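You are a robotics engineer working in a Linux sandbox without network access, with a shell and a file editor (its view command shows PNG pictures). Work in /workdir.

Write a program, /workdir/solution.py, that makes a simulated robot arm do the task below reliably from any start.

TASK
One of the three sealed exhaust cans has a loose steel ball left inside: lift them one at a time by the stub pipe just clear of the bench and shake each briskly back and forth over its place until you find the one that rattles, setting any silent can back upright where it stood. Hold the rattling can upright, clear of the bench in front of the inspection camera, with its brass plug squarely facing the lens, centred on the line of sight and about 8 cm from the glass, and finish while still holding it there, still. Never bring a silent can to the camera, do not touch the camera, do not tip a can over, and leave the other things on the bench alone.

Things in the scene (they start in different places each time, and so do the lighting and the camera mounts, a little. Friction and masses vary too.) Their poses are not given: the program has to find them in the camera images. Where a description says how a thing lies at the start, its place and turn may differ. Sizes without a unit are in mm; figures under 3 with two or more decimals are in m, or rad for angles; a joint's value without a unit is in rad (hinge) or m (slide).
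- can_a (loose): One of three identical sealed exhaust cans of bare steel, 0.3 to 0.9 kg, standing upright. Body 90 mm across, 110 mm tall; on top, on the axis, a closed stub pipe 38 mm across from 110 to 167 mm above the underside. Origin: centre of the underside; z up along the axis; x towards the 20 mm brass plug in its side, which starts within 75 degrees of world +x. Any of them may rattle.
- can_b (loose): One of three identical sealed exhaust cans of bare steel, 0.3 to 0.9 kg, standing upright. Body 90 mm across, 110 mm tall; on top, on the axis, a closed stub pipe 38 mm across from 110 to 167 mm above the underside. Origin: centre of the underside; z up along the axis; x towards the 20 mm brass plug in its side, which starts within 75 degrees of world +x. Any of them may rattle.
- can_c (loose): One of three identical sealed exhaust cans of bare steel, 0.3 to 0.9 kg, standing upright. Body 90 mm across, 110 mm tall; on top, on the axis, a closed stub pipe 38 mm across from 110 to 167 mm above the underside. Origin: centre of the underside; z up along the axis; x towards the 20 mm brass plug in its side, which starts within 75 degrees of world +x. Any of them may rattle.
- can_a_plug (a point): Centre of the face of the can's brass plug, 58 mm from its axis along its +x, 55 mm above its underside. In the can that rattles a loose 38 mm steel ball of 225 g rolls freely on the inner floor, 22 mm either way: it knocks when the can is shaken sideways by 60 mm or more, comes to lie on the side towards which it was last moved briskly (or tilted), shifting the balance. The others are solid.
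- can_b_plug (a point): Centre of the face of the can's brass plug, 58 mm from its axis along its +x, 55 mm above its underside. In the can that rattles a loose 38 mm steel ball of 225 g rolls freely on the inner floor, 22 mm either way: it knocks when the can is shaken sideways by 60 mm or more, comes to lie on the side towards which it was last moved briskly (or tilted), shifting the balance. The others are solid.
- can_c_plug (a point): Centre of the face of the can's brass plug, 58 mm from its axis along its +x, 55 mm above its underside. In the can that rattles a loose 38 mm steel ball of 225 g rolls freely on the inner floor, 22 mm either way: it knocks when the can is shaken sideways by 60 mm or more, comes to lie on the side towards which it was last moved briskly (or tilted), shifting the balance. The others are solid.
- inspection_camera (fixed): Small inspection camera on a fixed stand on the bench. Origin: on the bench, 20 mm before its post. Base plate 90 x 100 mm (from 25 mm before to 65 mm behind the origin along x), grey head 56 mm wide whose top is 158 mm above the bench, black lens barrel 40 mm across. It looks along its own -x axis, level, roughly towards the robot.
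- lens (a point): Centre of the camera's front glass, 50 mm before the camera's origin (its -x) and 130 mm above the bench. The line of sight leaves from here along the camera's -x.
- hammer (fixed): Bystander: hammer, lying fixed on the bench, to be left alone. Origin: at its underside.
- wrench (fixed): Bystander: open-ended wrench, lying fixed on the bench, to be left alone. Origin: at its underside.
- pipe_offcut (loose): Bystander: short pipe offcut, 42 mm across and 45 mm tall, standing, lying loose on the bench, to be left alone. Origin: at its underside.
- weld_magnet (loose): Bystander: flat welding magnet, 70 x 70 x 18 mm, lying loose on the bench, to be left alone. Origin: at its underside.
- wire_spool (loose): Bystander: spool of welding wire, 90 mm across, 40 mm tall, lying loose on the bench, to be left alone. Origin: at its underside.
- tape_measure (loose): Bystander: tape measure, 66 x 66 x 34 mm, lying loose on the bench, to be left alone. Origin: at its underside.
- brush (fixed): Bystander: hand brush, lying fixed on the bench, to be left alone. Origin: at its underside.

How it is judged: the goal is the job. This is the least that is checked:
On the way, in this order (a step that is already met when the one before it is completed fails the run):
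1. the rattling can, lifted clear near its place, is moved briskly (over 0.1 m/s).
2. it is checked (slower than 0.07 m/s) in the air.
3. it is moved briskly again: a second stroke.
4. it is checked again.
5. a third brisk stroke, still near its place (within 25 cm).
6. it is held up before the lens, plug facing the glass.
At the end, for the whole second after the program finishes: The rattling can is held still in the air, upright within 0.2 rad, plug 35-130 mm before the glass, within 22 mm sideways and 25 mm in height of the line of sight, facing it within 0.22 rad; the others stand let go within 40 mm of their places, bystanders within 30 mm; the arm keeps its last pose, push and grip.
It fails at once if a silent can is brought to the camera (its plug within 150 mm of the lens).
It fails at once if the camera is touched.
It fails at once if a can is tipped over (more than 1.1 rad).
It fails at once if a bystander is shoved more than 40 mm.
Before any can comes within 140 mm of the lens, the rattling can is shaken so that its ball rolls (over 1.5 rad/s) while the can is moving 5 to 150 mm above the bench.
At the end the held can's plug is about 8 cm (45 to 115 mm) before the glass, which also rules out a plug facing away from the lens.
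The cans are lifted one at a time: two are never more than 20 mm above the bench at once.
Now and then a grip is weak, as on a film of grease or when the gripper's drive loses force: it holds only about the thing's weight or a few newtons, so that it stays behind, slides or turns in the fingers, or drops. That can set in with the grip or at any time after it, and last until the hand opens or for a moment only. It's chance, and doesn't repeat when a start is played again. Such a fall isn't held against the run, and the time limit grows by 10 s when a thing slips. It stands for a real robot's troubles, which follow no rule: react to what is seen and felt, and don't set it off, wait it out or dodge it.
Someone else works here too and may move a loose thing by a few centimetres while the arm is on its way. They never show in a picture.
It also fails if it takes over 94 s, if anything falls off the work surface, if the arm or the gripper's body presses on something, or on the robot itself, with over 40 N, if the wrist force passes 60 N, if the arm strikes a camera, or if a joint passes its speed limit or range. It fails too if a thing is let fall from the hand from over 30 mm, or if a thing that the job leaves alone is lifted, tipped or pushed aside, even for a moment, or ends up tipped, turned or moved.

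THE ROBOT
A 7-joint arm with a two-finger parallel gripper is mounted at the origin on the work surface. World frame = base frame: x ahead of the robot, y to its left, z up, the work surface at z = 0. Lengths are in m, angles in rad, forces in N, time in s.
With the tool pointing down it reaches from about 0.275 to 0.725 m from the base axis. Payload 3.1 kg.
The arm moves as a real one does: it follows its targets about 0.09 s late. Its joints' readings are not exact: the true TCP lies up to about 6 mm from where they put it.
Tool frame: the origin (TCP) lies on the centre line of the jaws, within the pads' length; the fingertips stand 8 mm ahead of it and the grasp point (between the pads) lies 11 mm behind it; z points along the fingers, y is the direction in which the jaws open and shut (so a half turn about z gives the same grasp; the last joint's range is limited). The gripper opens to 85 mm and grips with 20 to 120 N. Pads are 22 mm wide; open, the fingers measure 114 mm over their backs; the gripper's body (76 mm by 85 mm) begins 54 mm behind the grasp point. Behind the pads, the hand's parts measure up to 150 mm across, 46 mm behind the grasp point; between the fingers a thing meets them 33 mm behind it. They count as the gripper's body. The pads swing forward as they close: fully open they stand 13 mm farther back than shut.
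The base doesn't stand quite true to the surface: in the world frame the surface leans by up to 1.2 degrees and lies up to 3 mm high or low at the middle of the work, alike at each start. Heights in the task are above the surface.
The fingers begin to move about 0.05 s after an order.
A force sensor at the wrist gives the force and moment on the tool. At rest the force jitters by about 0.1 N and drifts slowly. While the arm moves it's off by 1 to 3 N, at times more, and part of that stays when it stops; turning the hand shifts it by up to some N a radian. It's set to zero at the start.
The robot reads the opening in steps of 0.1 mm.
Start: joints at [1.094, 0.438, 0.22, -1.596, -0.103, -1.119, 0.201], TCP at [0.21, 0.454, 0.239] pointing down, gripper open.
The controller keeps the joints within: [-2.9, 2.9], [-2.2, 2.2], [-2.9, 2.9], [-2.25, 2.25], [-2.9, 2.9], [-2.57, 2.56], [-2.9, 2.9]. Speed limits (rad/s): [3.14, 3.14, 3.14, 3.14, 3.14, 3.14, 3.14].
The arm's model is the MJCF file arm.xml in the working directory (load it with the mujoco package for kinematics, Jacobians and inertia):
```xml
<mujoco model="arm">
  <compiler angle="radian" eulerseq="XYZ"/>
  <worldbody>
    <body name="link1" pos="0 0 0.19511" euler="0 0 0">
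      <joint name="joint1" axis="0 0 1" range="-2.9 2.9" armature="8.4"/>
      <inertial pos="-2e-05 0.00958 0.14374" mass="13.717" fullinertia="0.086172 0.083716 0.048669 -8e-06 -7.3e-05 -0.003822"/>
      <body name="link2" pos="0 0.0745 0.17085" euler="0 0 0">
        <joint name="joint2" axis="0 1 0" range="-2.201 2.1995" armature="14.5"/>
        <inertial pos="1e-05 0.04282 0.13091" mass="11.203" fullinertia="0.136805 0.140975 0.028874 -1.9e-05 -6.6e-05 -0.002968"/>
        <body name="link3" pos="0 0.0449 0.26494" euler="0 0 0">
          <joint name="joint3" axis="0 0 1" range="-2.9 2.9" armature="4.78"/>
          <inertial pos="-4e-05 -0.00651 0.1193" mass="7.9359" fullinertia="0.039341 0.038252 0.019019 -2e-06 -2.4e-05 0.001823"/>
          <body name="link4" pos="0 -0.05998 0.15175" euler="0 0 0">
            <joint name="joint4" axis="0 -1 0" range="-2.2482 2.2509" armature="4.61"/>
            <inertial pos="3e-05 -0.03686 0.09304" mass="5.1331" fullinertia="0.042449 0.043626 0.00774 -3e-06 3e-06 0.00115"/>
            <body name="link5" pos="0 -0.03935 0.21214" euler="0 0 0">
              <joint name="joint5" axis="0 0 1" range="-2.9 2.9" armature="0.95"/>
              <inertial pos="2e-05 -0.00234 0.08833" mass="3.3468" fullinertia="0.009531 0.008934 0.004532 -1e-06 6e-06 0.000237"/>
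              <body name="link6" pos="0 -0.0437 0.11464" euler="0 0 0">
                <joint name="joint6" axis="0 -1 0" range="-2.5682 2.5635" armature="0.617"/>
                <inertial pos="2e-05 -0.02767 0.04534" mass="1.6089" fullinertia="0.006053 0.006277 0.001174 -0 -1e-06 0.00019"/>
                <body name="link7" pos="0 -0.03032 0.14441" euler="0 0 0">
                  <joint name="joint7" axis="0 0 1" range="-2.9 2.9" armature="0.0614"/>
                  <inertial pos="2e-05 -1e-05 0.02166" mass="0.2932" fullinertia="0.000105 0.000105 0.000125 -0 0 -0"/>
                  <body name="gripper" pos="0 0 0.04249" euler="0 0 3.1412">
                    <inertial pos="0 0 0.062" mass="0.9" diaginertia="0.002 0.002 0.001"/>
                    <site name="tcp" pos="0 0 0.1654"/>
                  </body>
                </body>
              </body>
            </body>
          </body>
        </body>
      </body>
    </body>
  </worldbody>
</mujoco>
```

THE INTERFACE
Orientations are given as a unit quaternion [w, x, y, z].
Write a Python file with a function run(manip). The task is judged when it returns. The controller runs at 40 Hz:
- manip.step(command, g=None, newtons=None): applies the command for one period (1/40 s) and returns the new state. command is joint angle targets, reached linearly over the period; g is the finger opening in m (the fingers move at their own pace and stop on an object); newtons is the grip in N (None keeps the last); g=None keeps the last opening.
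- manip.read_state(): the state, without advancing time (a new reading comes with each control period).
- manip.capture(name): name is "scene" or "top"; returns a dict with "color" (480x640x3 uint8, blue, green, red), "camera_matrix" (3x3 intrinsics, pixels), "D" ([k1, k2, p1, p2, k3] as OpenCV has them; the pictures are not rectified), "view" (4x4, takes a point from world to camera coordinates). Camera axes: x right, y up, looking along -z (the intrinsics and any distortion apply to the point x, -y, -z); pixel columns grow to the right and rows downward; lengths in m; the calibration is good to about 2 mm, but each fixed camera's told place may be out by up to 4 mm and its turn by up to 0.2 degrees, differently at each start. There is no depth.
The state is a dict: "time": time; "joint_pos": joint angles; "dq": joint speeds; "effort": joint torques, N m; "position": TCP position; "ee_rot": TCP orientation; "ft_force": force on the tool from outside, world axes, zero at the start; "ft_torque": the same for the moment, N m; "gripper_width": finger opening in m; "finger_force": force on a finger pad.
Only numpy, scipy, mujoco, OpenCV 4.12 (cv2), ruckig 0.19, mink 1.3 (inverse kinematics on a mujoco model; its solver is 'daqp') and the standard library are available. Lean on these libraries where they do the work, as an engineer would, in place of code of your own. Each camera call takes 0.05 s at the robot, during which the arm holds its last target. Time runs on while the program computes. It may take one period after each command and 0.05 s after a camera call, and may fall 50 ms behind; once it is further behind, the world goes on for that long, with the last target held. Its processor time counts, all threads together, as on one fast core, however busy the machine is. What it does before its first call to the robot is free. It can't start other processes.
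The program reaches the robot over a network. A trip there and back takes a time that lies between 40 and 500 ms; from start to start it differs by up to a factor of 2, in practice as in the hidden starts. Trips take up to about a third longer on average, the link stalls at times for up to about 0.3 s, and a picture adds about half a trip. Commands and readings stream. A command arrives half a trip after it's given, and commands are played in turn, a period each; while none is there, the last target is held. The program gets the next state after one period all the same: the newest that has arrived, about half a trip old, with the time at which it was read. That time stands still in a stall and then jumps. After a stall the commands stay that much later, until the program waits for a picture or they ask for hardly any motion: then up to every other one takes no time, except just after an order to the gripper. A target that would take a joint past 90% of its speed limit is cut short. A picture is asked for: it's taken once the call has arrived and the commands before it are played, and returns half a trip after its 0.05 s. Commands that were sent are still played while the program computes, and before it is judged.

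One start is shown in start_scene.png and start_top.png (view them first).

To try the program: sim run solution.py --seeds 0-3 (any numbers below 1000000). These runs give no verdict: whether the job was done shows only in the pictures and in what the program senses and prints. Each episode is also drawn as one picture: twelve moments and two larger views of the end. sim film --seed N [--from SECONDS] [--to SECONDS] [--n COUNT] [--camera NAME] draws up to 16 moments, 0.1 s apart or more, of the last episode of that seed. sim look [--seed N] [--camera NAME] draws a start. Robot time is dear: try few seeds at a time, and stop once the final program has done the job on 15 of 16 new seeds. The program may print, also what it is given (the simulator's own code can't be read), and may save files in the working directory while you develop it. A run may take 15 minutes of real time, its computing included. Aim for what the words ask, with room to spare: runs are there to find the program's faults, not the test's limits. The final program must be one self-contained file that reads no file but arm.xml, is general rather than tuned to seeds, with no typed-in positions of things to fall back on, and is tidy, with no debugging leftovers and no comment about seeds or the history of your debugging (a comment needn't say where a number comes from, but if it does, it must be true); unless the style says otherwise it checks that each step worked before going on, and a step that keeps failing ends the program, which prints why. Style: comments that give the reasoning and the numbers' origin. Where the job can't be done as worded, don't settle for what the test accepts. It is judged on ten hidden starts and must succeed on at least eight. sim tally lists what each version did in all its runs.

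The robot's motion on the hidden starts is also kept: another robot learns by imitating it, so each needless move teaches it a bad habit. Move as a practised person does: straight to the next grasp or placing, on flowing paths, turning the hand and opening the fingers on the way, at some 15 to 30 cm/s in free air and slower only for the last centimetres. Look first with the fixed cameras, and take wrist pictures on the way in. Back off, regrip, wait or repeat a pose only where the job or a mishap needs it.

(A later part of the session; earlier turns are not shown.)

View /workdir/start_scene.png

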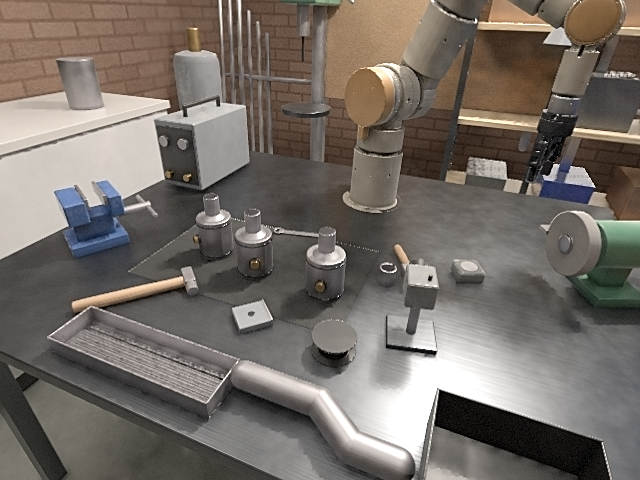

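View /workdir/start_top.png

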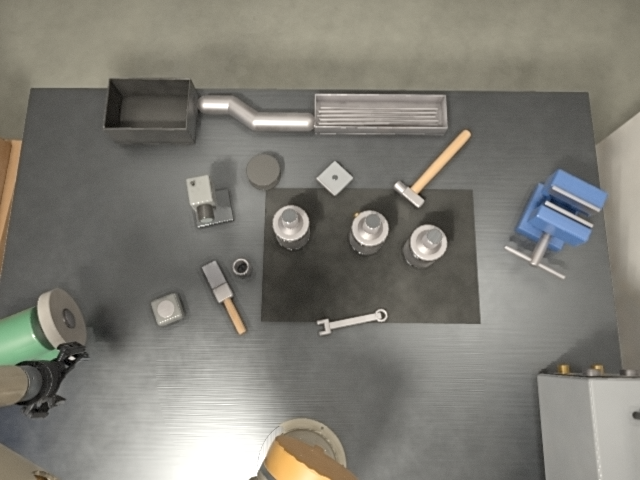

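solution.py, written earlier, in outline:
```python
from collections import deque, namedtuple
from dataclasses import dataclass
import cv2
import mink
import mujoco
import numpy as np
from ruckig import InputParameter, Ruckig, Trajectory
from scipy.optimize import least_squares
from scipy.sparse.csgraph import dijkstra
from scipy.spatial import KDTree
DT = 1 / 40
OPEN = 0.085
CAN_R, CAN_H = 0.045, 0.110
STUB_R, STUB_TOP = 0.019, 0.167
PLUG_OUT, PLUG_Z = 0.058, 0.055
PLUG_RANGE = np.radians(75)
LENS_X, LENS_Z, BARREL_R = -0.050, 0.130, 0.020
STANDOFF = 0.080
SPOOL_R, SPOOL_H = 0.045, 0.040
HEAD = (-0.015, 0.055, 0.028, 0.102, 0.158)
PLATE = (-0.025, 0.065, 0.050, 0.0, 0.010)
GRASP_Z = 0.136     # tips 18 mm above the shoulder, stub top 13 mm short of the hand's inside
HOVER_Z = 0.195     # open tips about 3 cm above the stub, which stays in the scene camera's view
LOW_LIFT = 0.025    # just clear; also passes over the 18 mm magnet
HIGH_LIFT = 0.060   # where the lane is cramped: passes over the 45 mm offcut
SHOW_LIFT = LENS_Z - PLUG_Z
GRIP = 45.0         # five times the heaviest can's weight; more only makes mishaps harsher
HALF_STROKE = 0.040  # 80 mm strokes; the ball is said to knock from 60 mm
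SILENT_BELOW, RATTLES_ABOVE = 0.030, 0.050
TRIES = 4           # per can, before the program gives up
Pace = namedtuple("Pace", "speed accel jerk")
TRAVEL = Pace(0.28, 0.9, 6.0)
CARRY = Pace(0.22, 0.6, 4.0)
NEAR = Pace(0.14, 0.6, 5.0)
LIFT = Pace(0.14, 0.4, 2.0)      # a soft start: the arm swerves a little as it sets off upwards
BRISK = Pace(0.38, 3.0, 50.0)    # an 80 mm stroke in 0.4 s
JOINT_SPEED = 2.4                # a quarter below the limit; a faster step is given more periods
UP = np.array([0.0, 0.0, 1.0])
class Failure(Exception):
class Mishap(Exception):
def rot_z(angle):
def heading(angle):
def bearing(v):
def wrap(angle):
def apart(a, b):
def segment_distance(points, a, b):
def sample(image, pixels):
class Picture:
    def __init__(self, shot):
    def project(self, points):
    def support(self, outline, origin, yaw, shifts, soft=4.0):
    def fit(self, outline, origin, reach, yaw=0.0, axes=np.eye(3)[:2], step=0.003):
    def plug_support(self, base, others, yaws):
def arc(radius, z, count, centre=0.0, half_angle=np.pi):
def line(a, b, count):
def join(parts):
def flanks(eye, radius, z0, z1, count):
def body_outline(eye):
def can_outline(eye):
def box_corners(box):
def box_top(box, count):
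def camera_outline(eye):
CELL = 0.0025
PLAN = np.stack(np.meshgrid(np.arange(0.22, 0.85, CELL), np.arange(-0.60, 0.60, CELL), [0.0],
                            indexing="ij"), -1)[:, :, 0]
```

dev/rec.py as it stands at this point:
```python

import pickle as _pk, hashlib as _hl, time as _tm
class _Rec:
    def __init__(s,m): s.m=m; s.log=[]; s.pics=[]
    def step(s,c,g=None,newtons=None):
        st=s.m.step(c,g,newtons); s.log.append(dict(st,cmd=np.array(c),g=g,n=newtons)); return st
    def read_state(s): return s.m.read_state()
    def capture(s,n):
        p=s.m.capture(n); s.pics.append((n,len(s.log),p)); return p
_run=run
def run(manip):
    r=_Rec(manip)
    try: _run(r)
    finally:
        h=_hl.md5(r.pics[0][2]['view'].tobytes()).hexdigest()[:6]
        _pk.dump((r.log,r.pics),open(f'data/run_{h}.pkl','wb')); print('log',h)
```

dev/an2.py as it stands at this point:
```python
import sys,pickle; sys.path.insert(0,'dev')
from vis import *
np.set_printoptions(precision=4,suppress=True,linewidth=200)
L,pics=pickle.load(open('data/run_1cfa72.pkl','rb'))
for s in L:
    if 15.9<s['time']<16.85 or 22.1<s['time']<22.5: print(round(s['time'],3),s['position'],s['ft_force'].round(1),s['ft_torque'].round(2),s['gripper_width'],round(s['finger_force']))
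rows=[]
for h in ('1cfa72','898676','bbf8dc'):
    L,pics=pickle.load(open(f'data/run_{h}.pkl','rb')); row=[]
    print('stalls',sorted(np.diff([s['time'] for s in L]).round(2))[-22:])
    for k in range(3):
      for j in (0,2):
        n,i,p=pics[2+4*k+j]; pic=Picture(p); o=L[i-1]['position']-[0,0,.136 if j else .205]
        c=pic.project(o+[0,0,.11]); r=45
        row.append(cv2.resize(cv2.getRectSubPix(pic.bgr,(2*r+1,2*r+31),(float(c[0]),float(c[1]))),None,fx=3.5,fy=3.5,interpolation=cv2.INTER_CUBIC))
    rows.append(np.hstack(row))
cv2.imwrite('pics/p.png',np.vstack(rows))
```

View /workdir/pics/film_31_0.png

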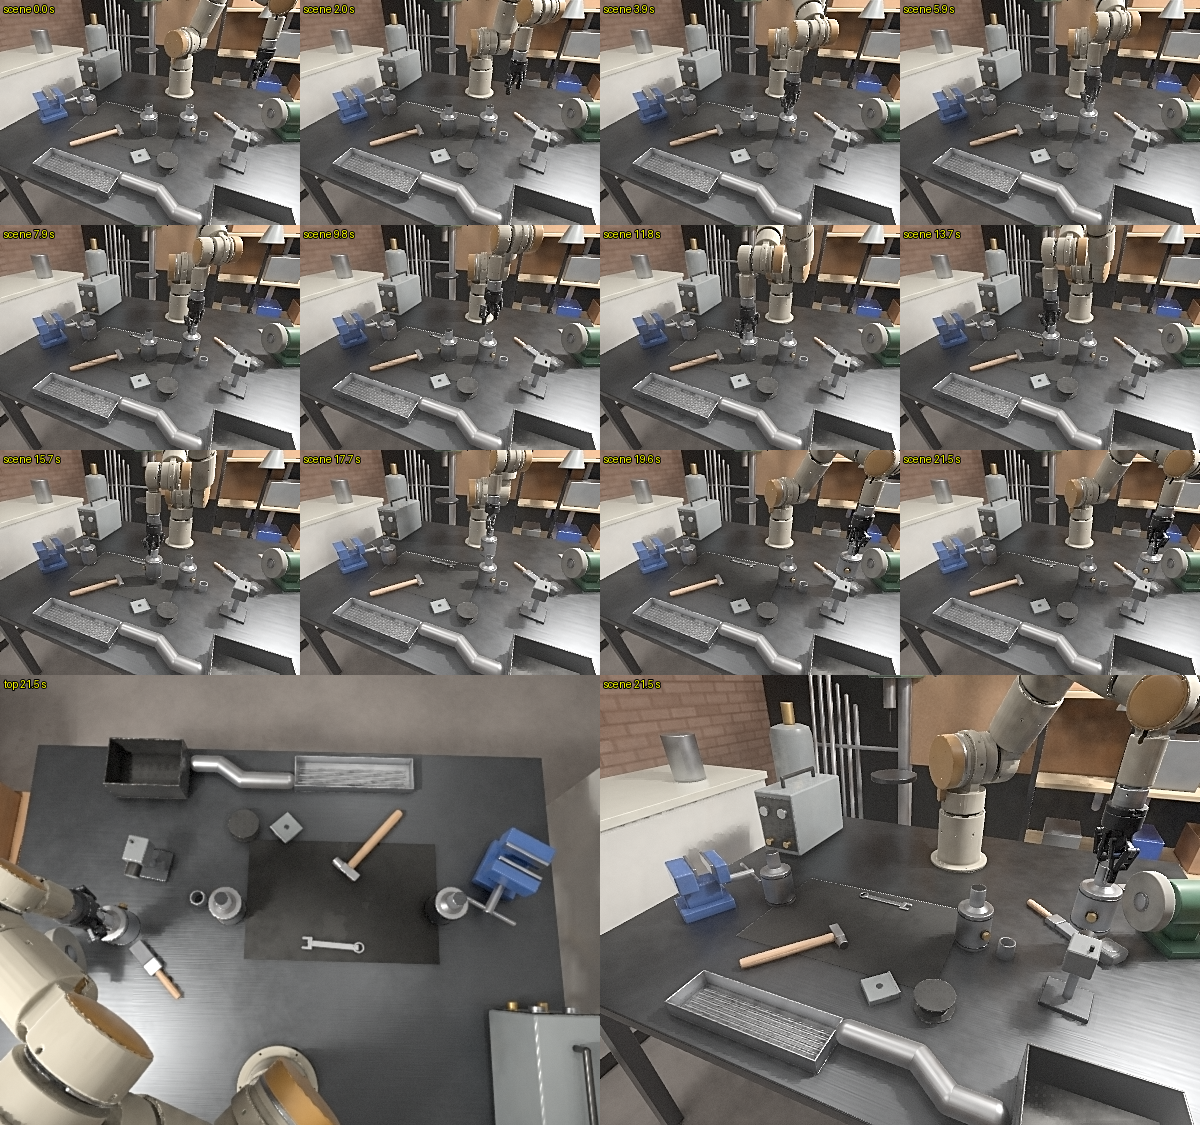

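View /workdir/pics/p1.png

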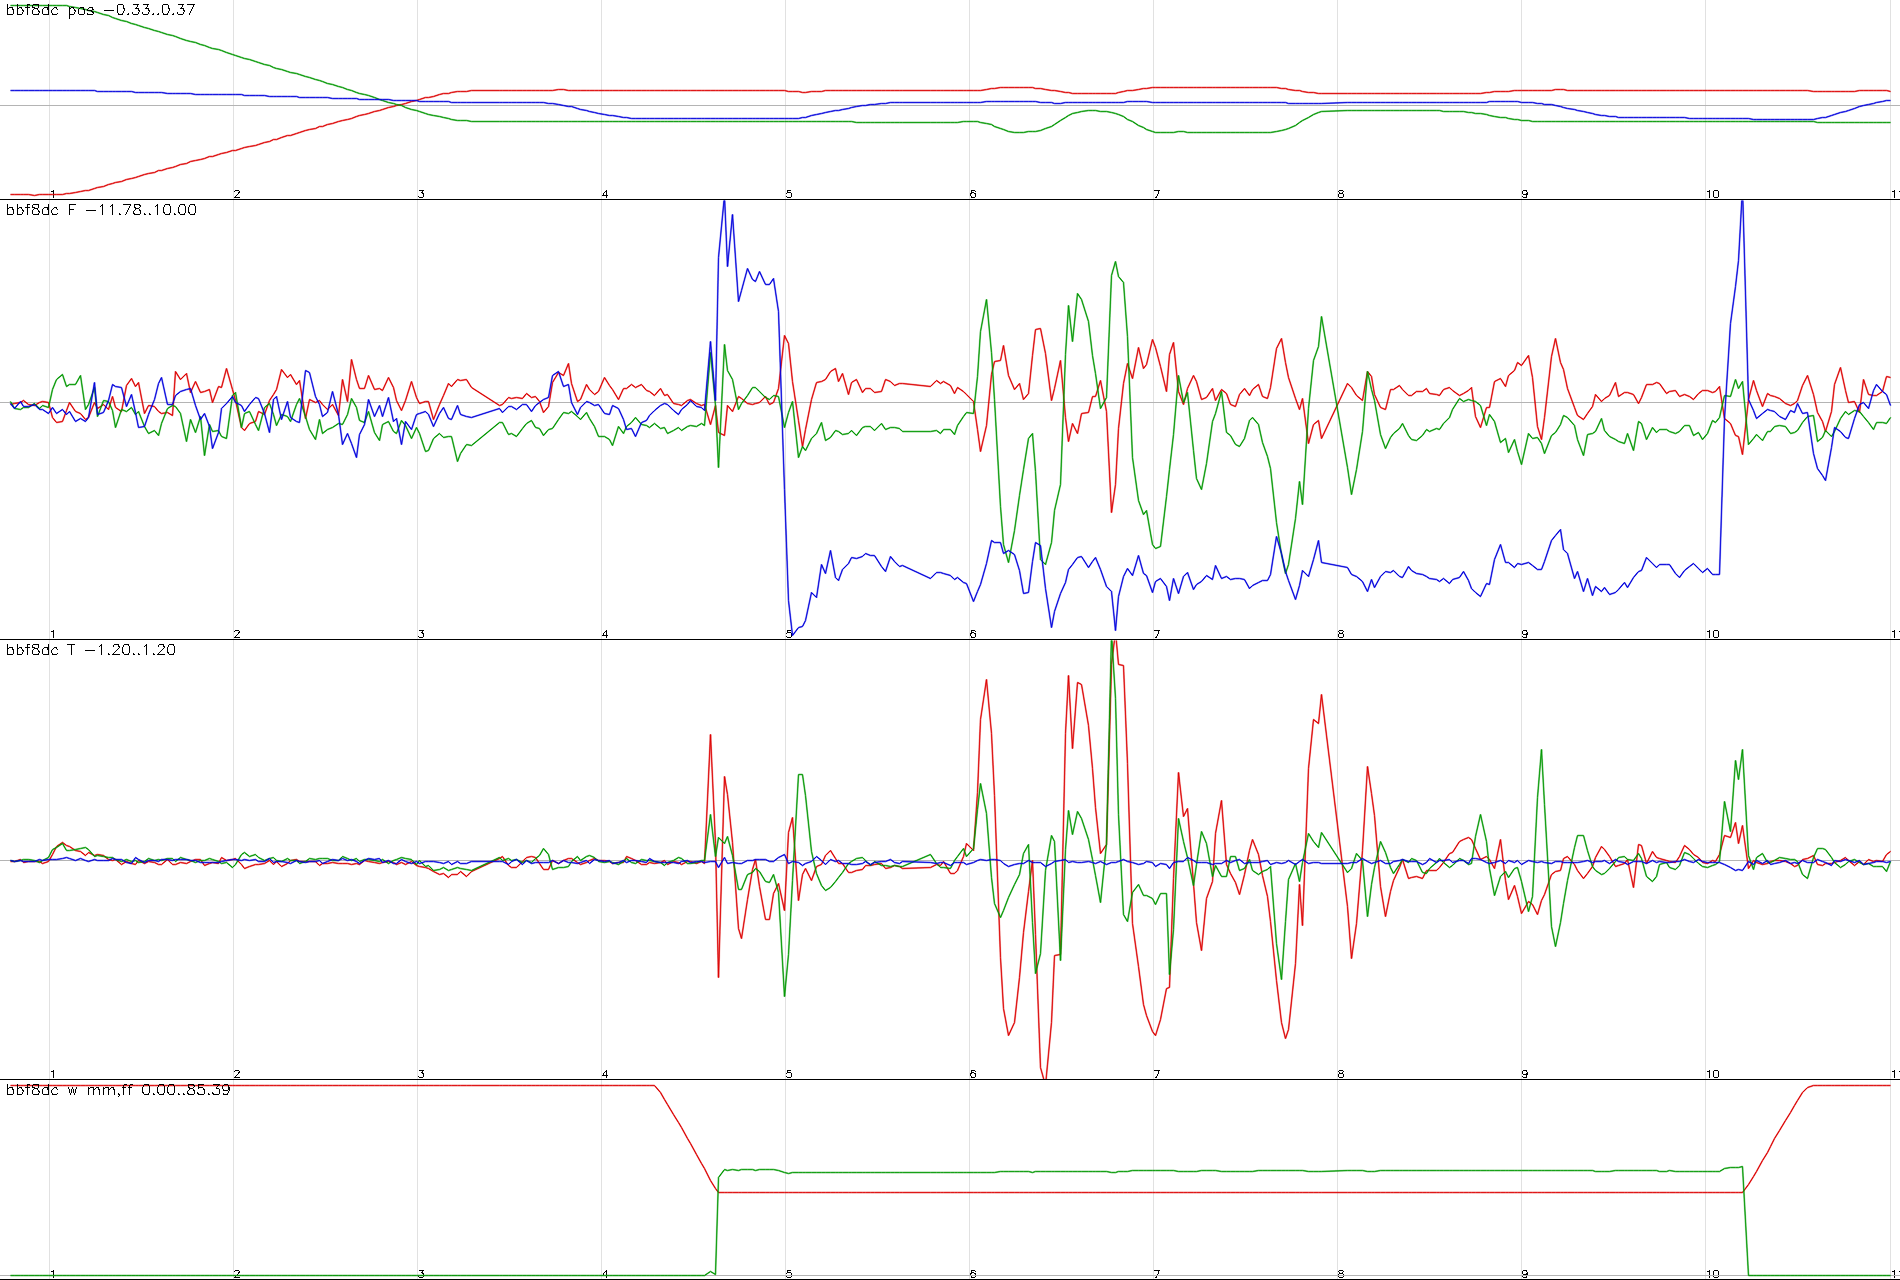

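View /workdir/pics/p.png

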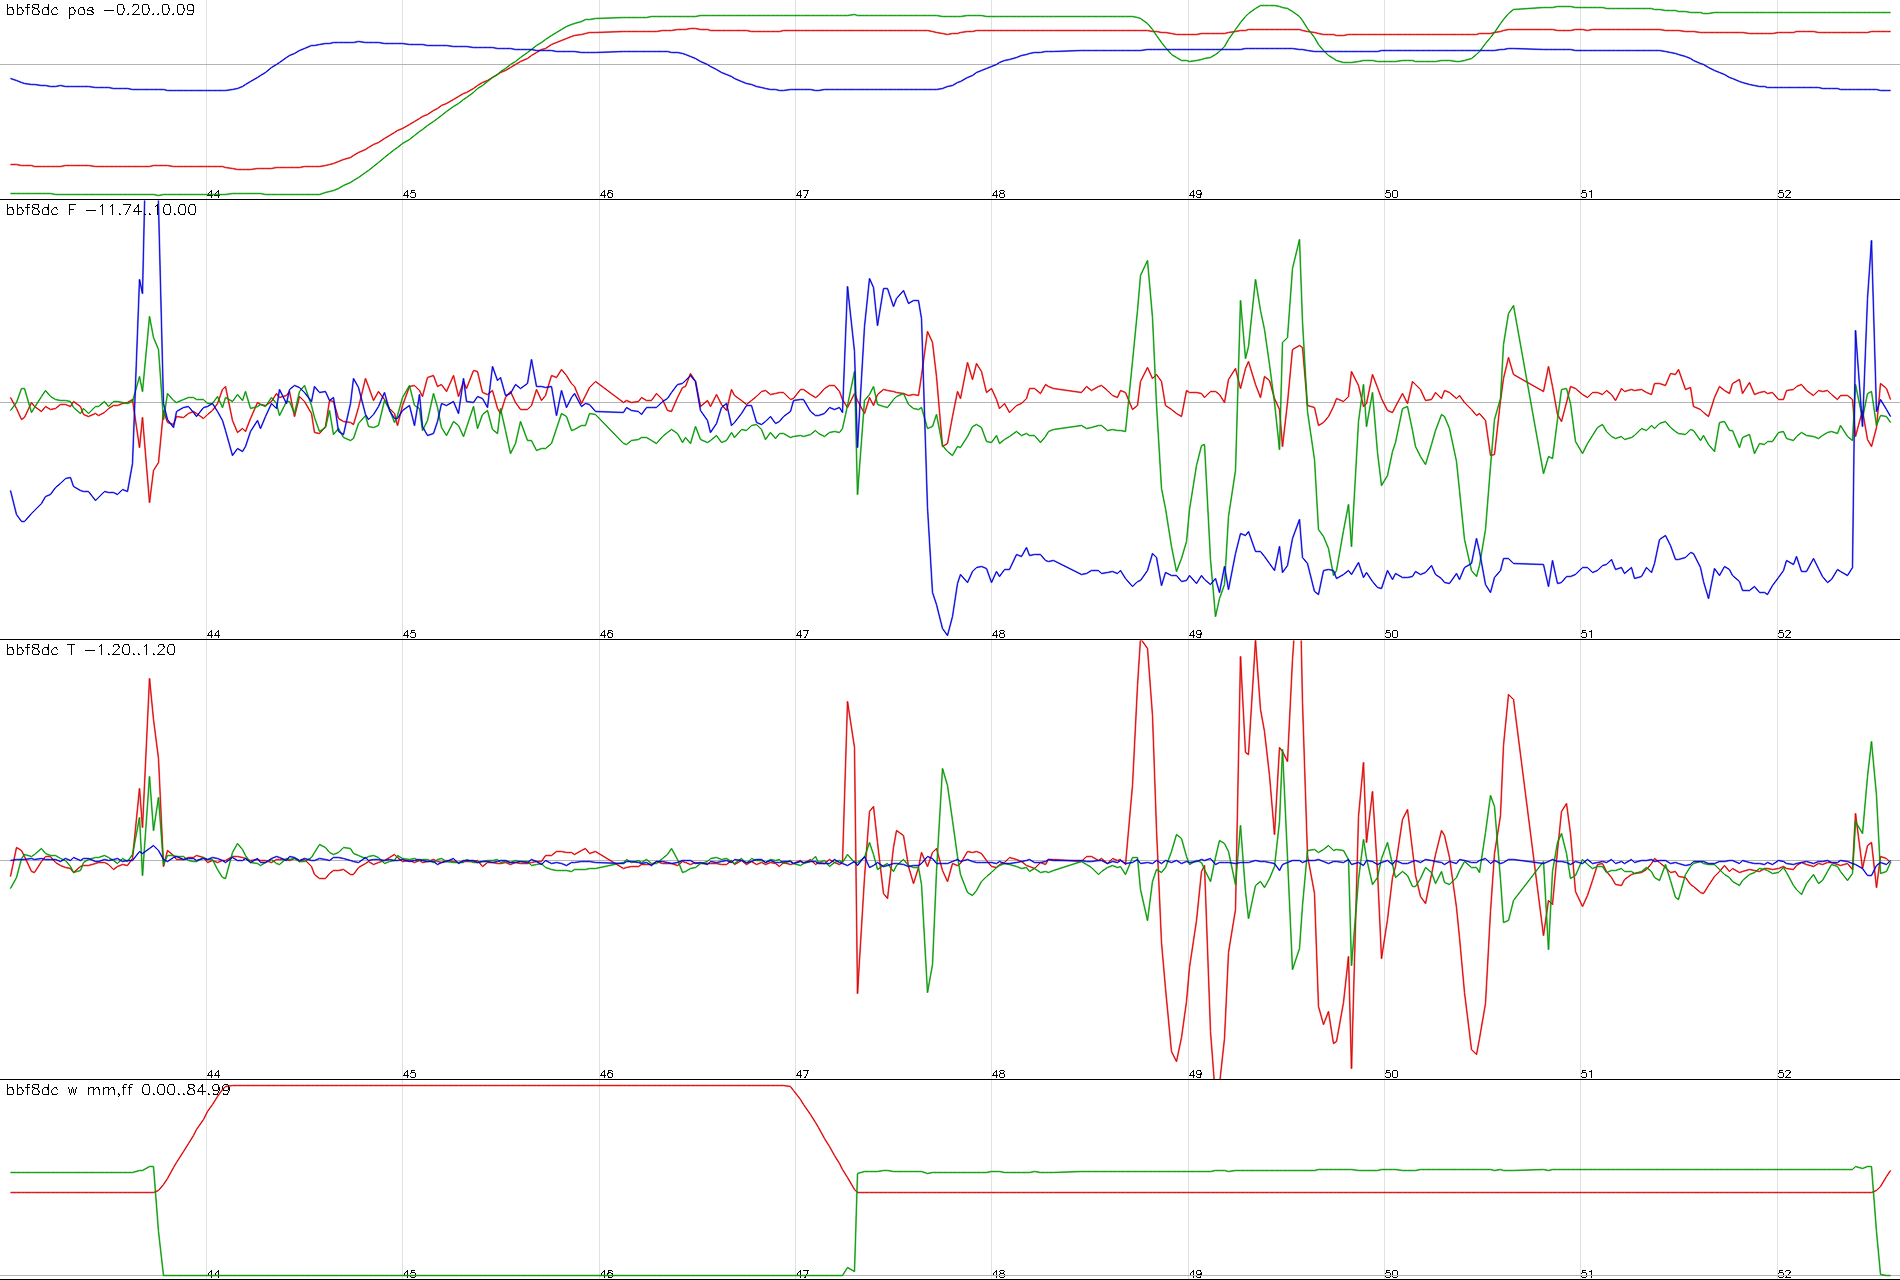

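```bash
cd /workdir; cat > dev/sh.py <<'E'
import sys,pickle; sys.path.insert(0,'.')
from solution import *
np.set_printoptions(precision=3,suppress=True,linewidth=200)
M=mujoco.MjModel.from_xml_path('arm.xml');Dm=mujoco.MjData(M)
def fk(q):
    Dm.qpos[:]=q; mujoco.mj_kinematics(M,Dm); return Dm.site_xpos[0].copy(),Dm.site_xmat[0].reshape(3,3)[:,1].copy()
def shakes(h):
    L,pics=pickle.load(open(f'data/run_{h}.pkl','rb'))
    g=lambda k:np.array([s[k] for s in L]); F,T,P,t,ff=g('ft_force'),g('ft_torque'),g('position'),g('time'),g('finger_force')
    C=np.array([fk(s['cmd'])[0] for s in L]); v=np.r_[0,np.linalg.norm(np.diff(C,axis=0),axis=1)*40]
    fast=np.where((v>0.33)&(ff>10))[0]
    for grp in np.split(fast,np.where(np.diff(fast)>120)[0]+1):
        if len(grp)<4: continue
        s=slice(grp[0]-25,min(grp[-1]+55,len(L))); al=C[grp[-1]-1]-C[grp[-1]]; al/=np.linalg.norm(al)
        yield dict(t=t[s],tau=T[s]@np.cross(UP,al),f=F[s]@al,x=(P[s]-P[grp[0]])@al,w=-F[s][:,2].mean(),rad=abs(al@heading(bearing(P[grp[0]]))),r=np.hypot(*P[grp[0]][:2]))
if __name__=='__main__':
  tiles=[]
  for h in sys.argv[1].split(','):
    for d in shakes(h):
        im=np.full((300,640,3),255,np.uint8); t=d['t']-d['t'][0]; X=t*140
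        for y in (-.05,0,.05): cv2.line(im,(0,int(150-y*600)),(640,int(150-y*600)),(200,200,200))
        tt=np.arange(0,t[-1],.025); w=np.hanning(19); lp=np.convolve(np.interp(tt,t,d['tau']),w/w.sum(),'same')
        for XX,Y,c in ((X,d['tau']*600,(150,220,150)),(tt*140,lp*600,(0,0,220)),(X,d['x']*2500,(200,0,0))):
            cv2.polylines(im,[np.c_[XX,150-Y].astype(np.int32)],False,c,1,cv2.LINE_AA)
        hf=np.abs(np.diff(d['tau'],4)); hf=np.sort(hf)[-8:].mean()
        cv2.putText(im,f"{h} t{d['t'][0]:.0f} w{d['w']:.1f} rad{d['rad']:.2f} r{d['r']:.2f} hf{hf:.2f}",(5,14),0,.5,(0,0,0))
        im[:,-1]=0;im[-1]=0;tiles.append(im)
  while len(tiles)%3: tiles.append(tiles[0]*0)
  cv2.imwrite('pics/p.png',np.vstack([np.hstack(tiles[i:i+3]) for i in range(0,len(tiles),3)]))
E
python dev/sh.py 9e4d82,1cfa72,898676,bbf8dc
```

View /workdir/pics/p.png

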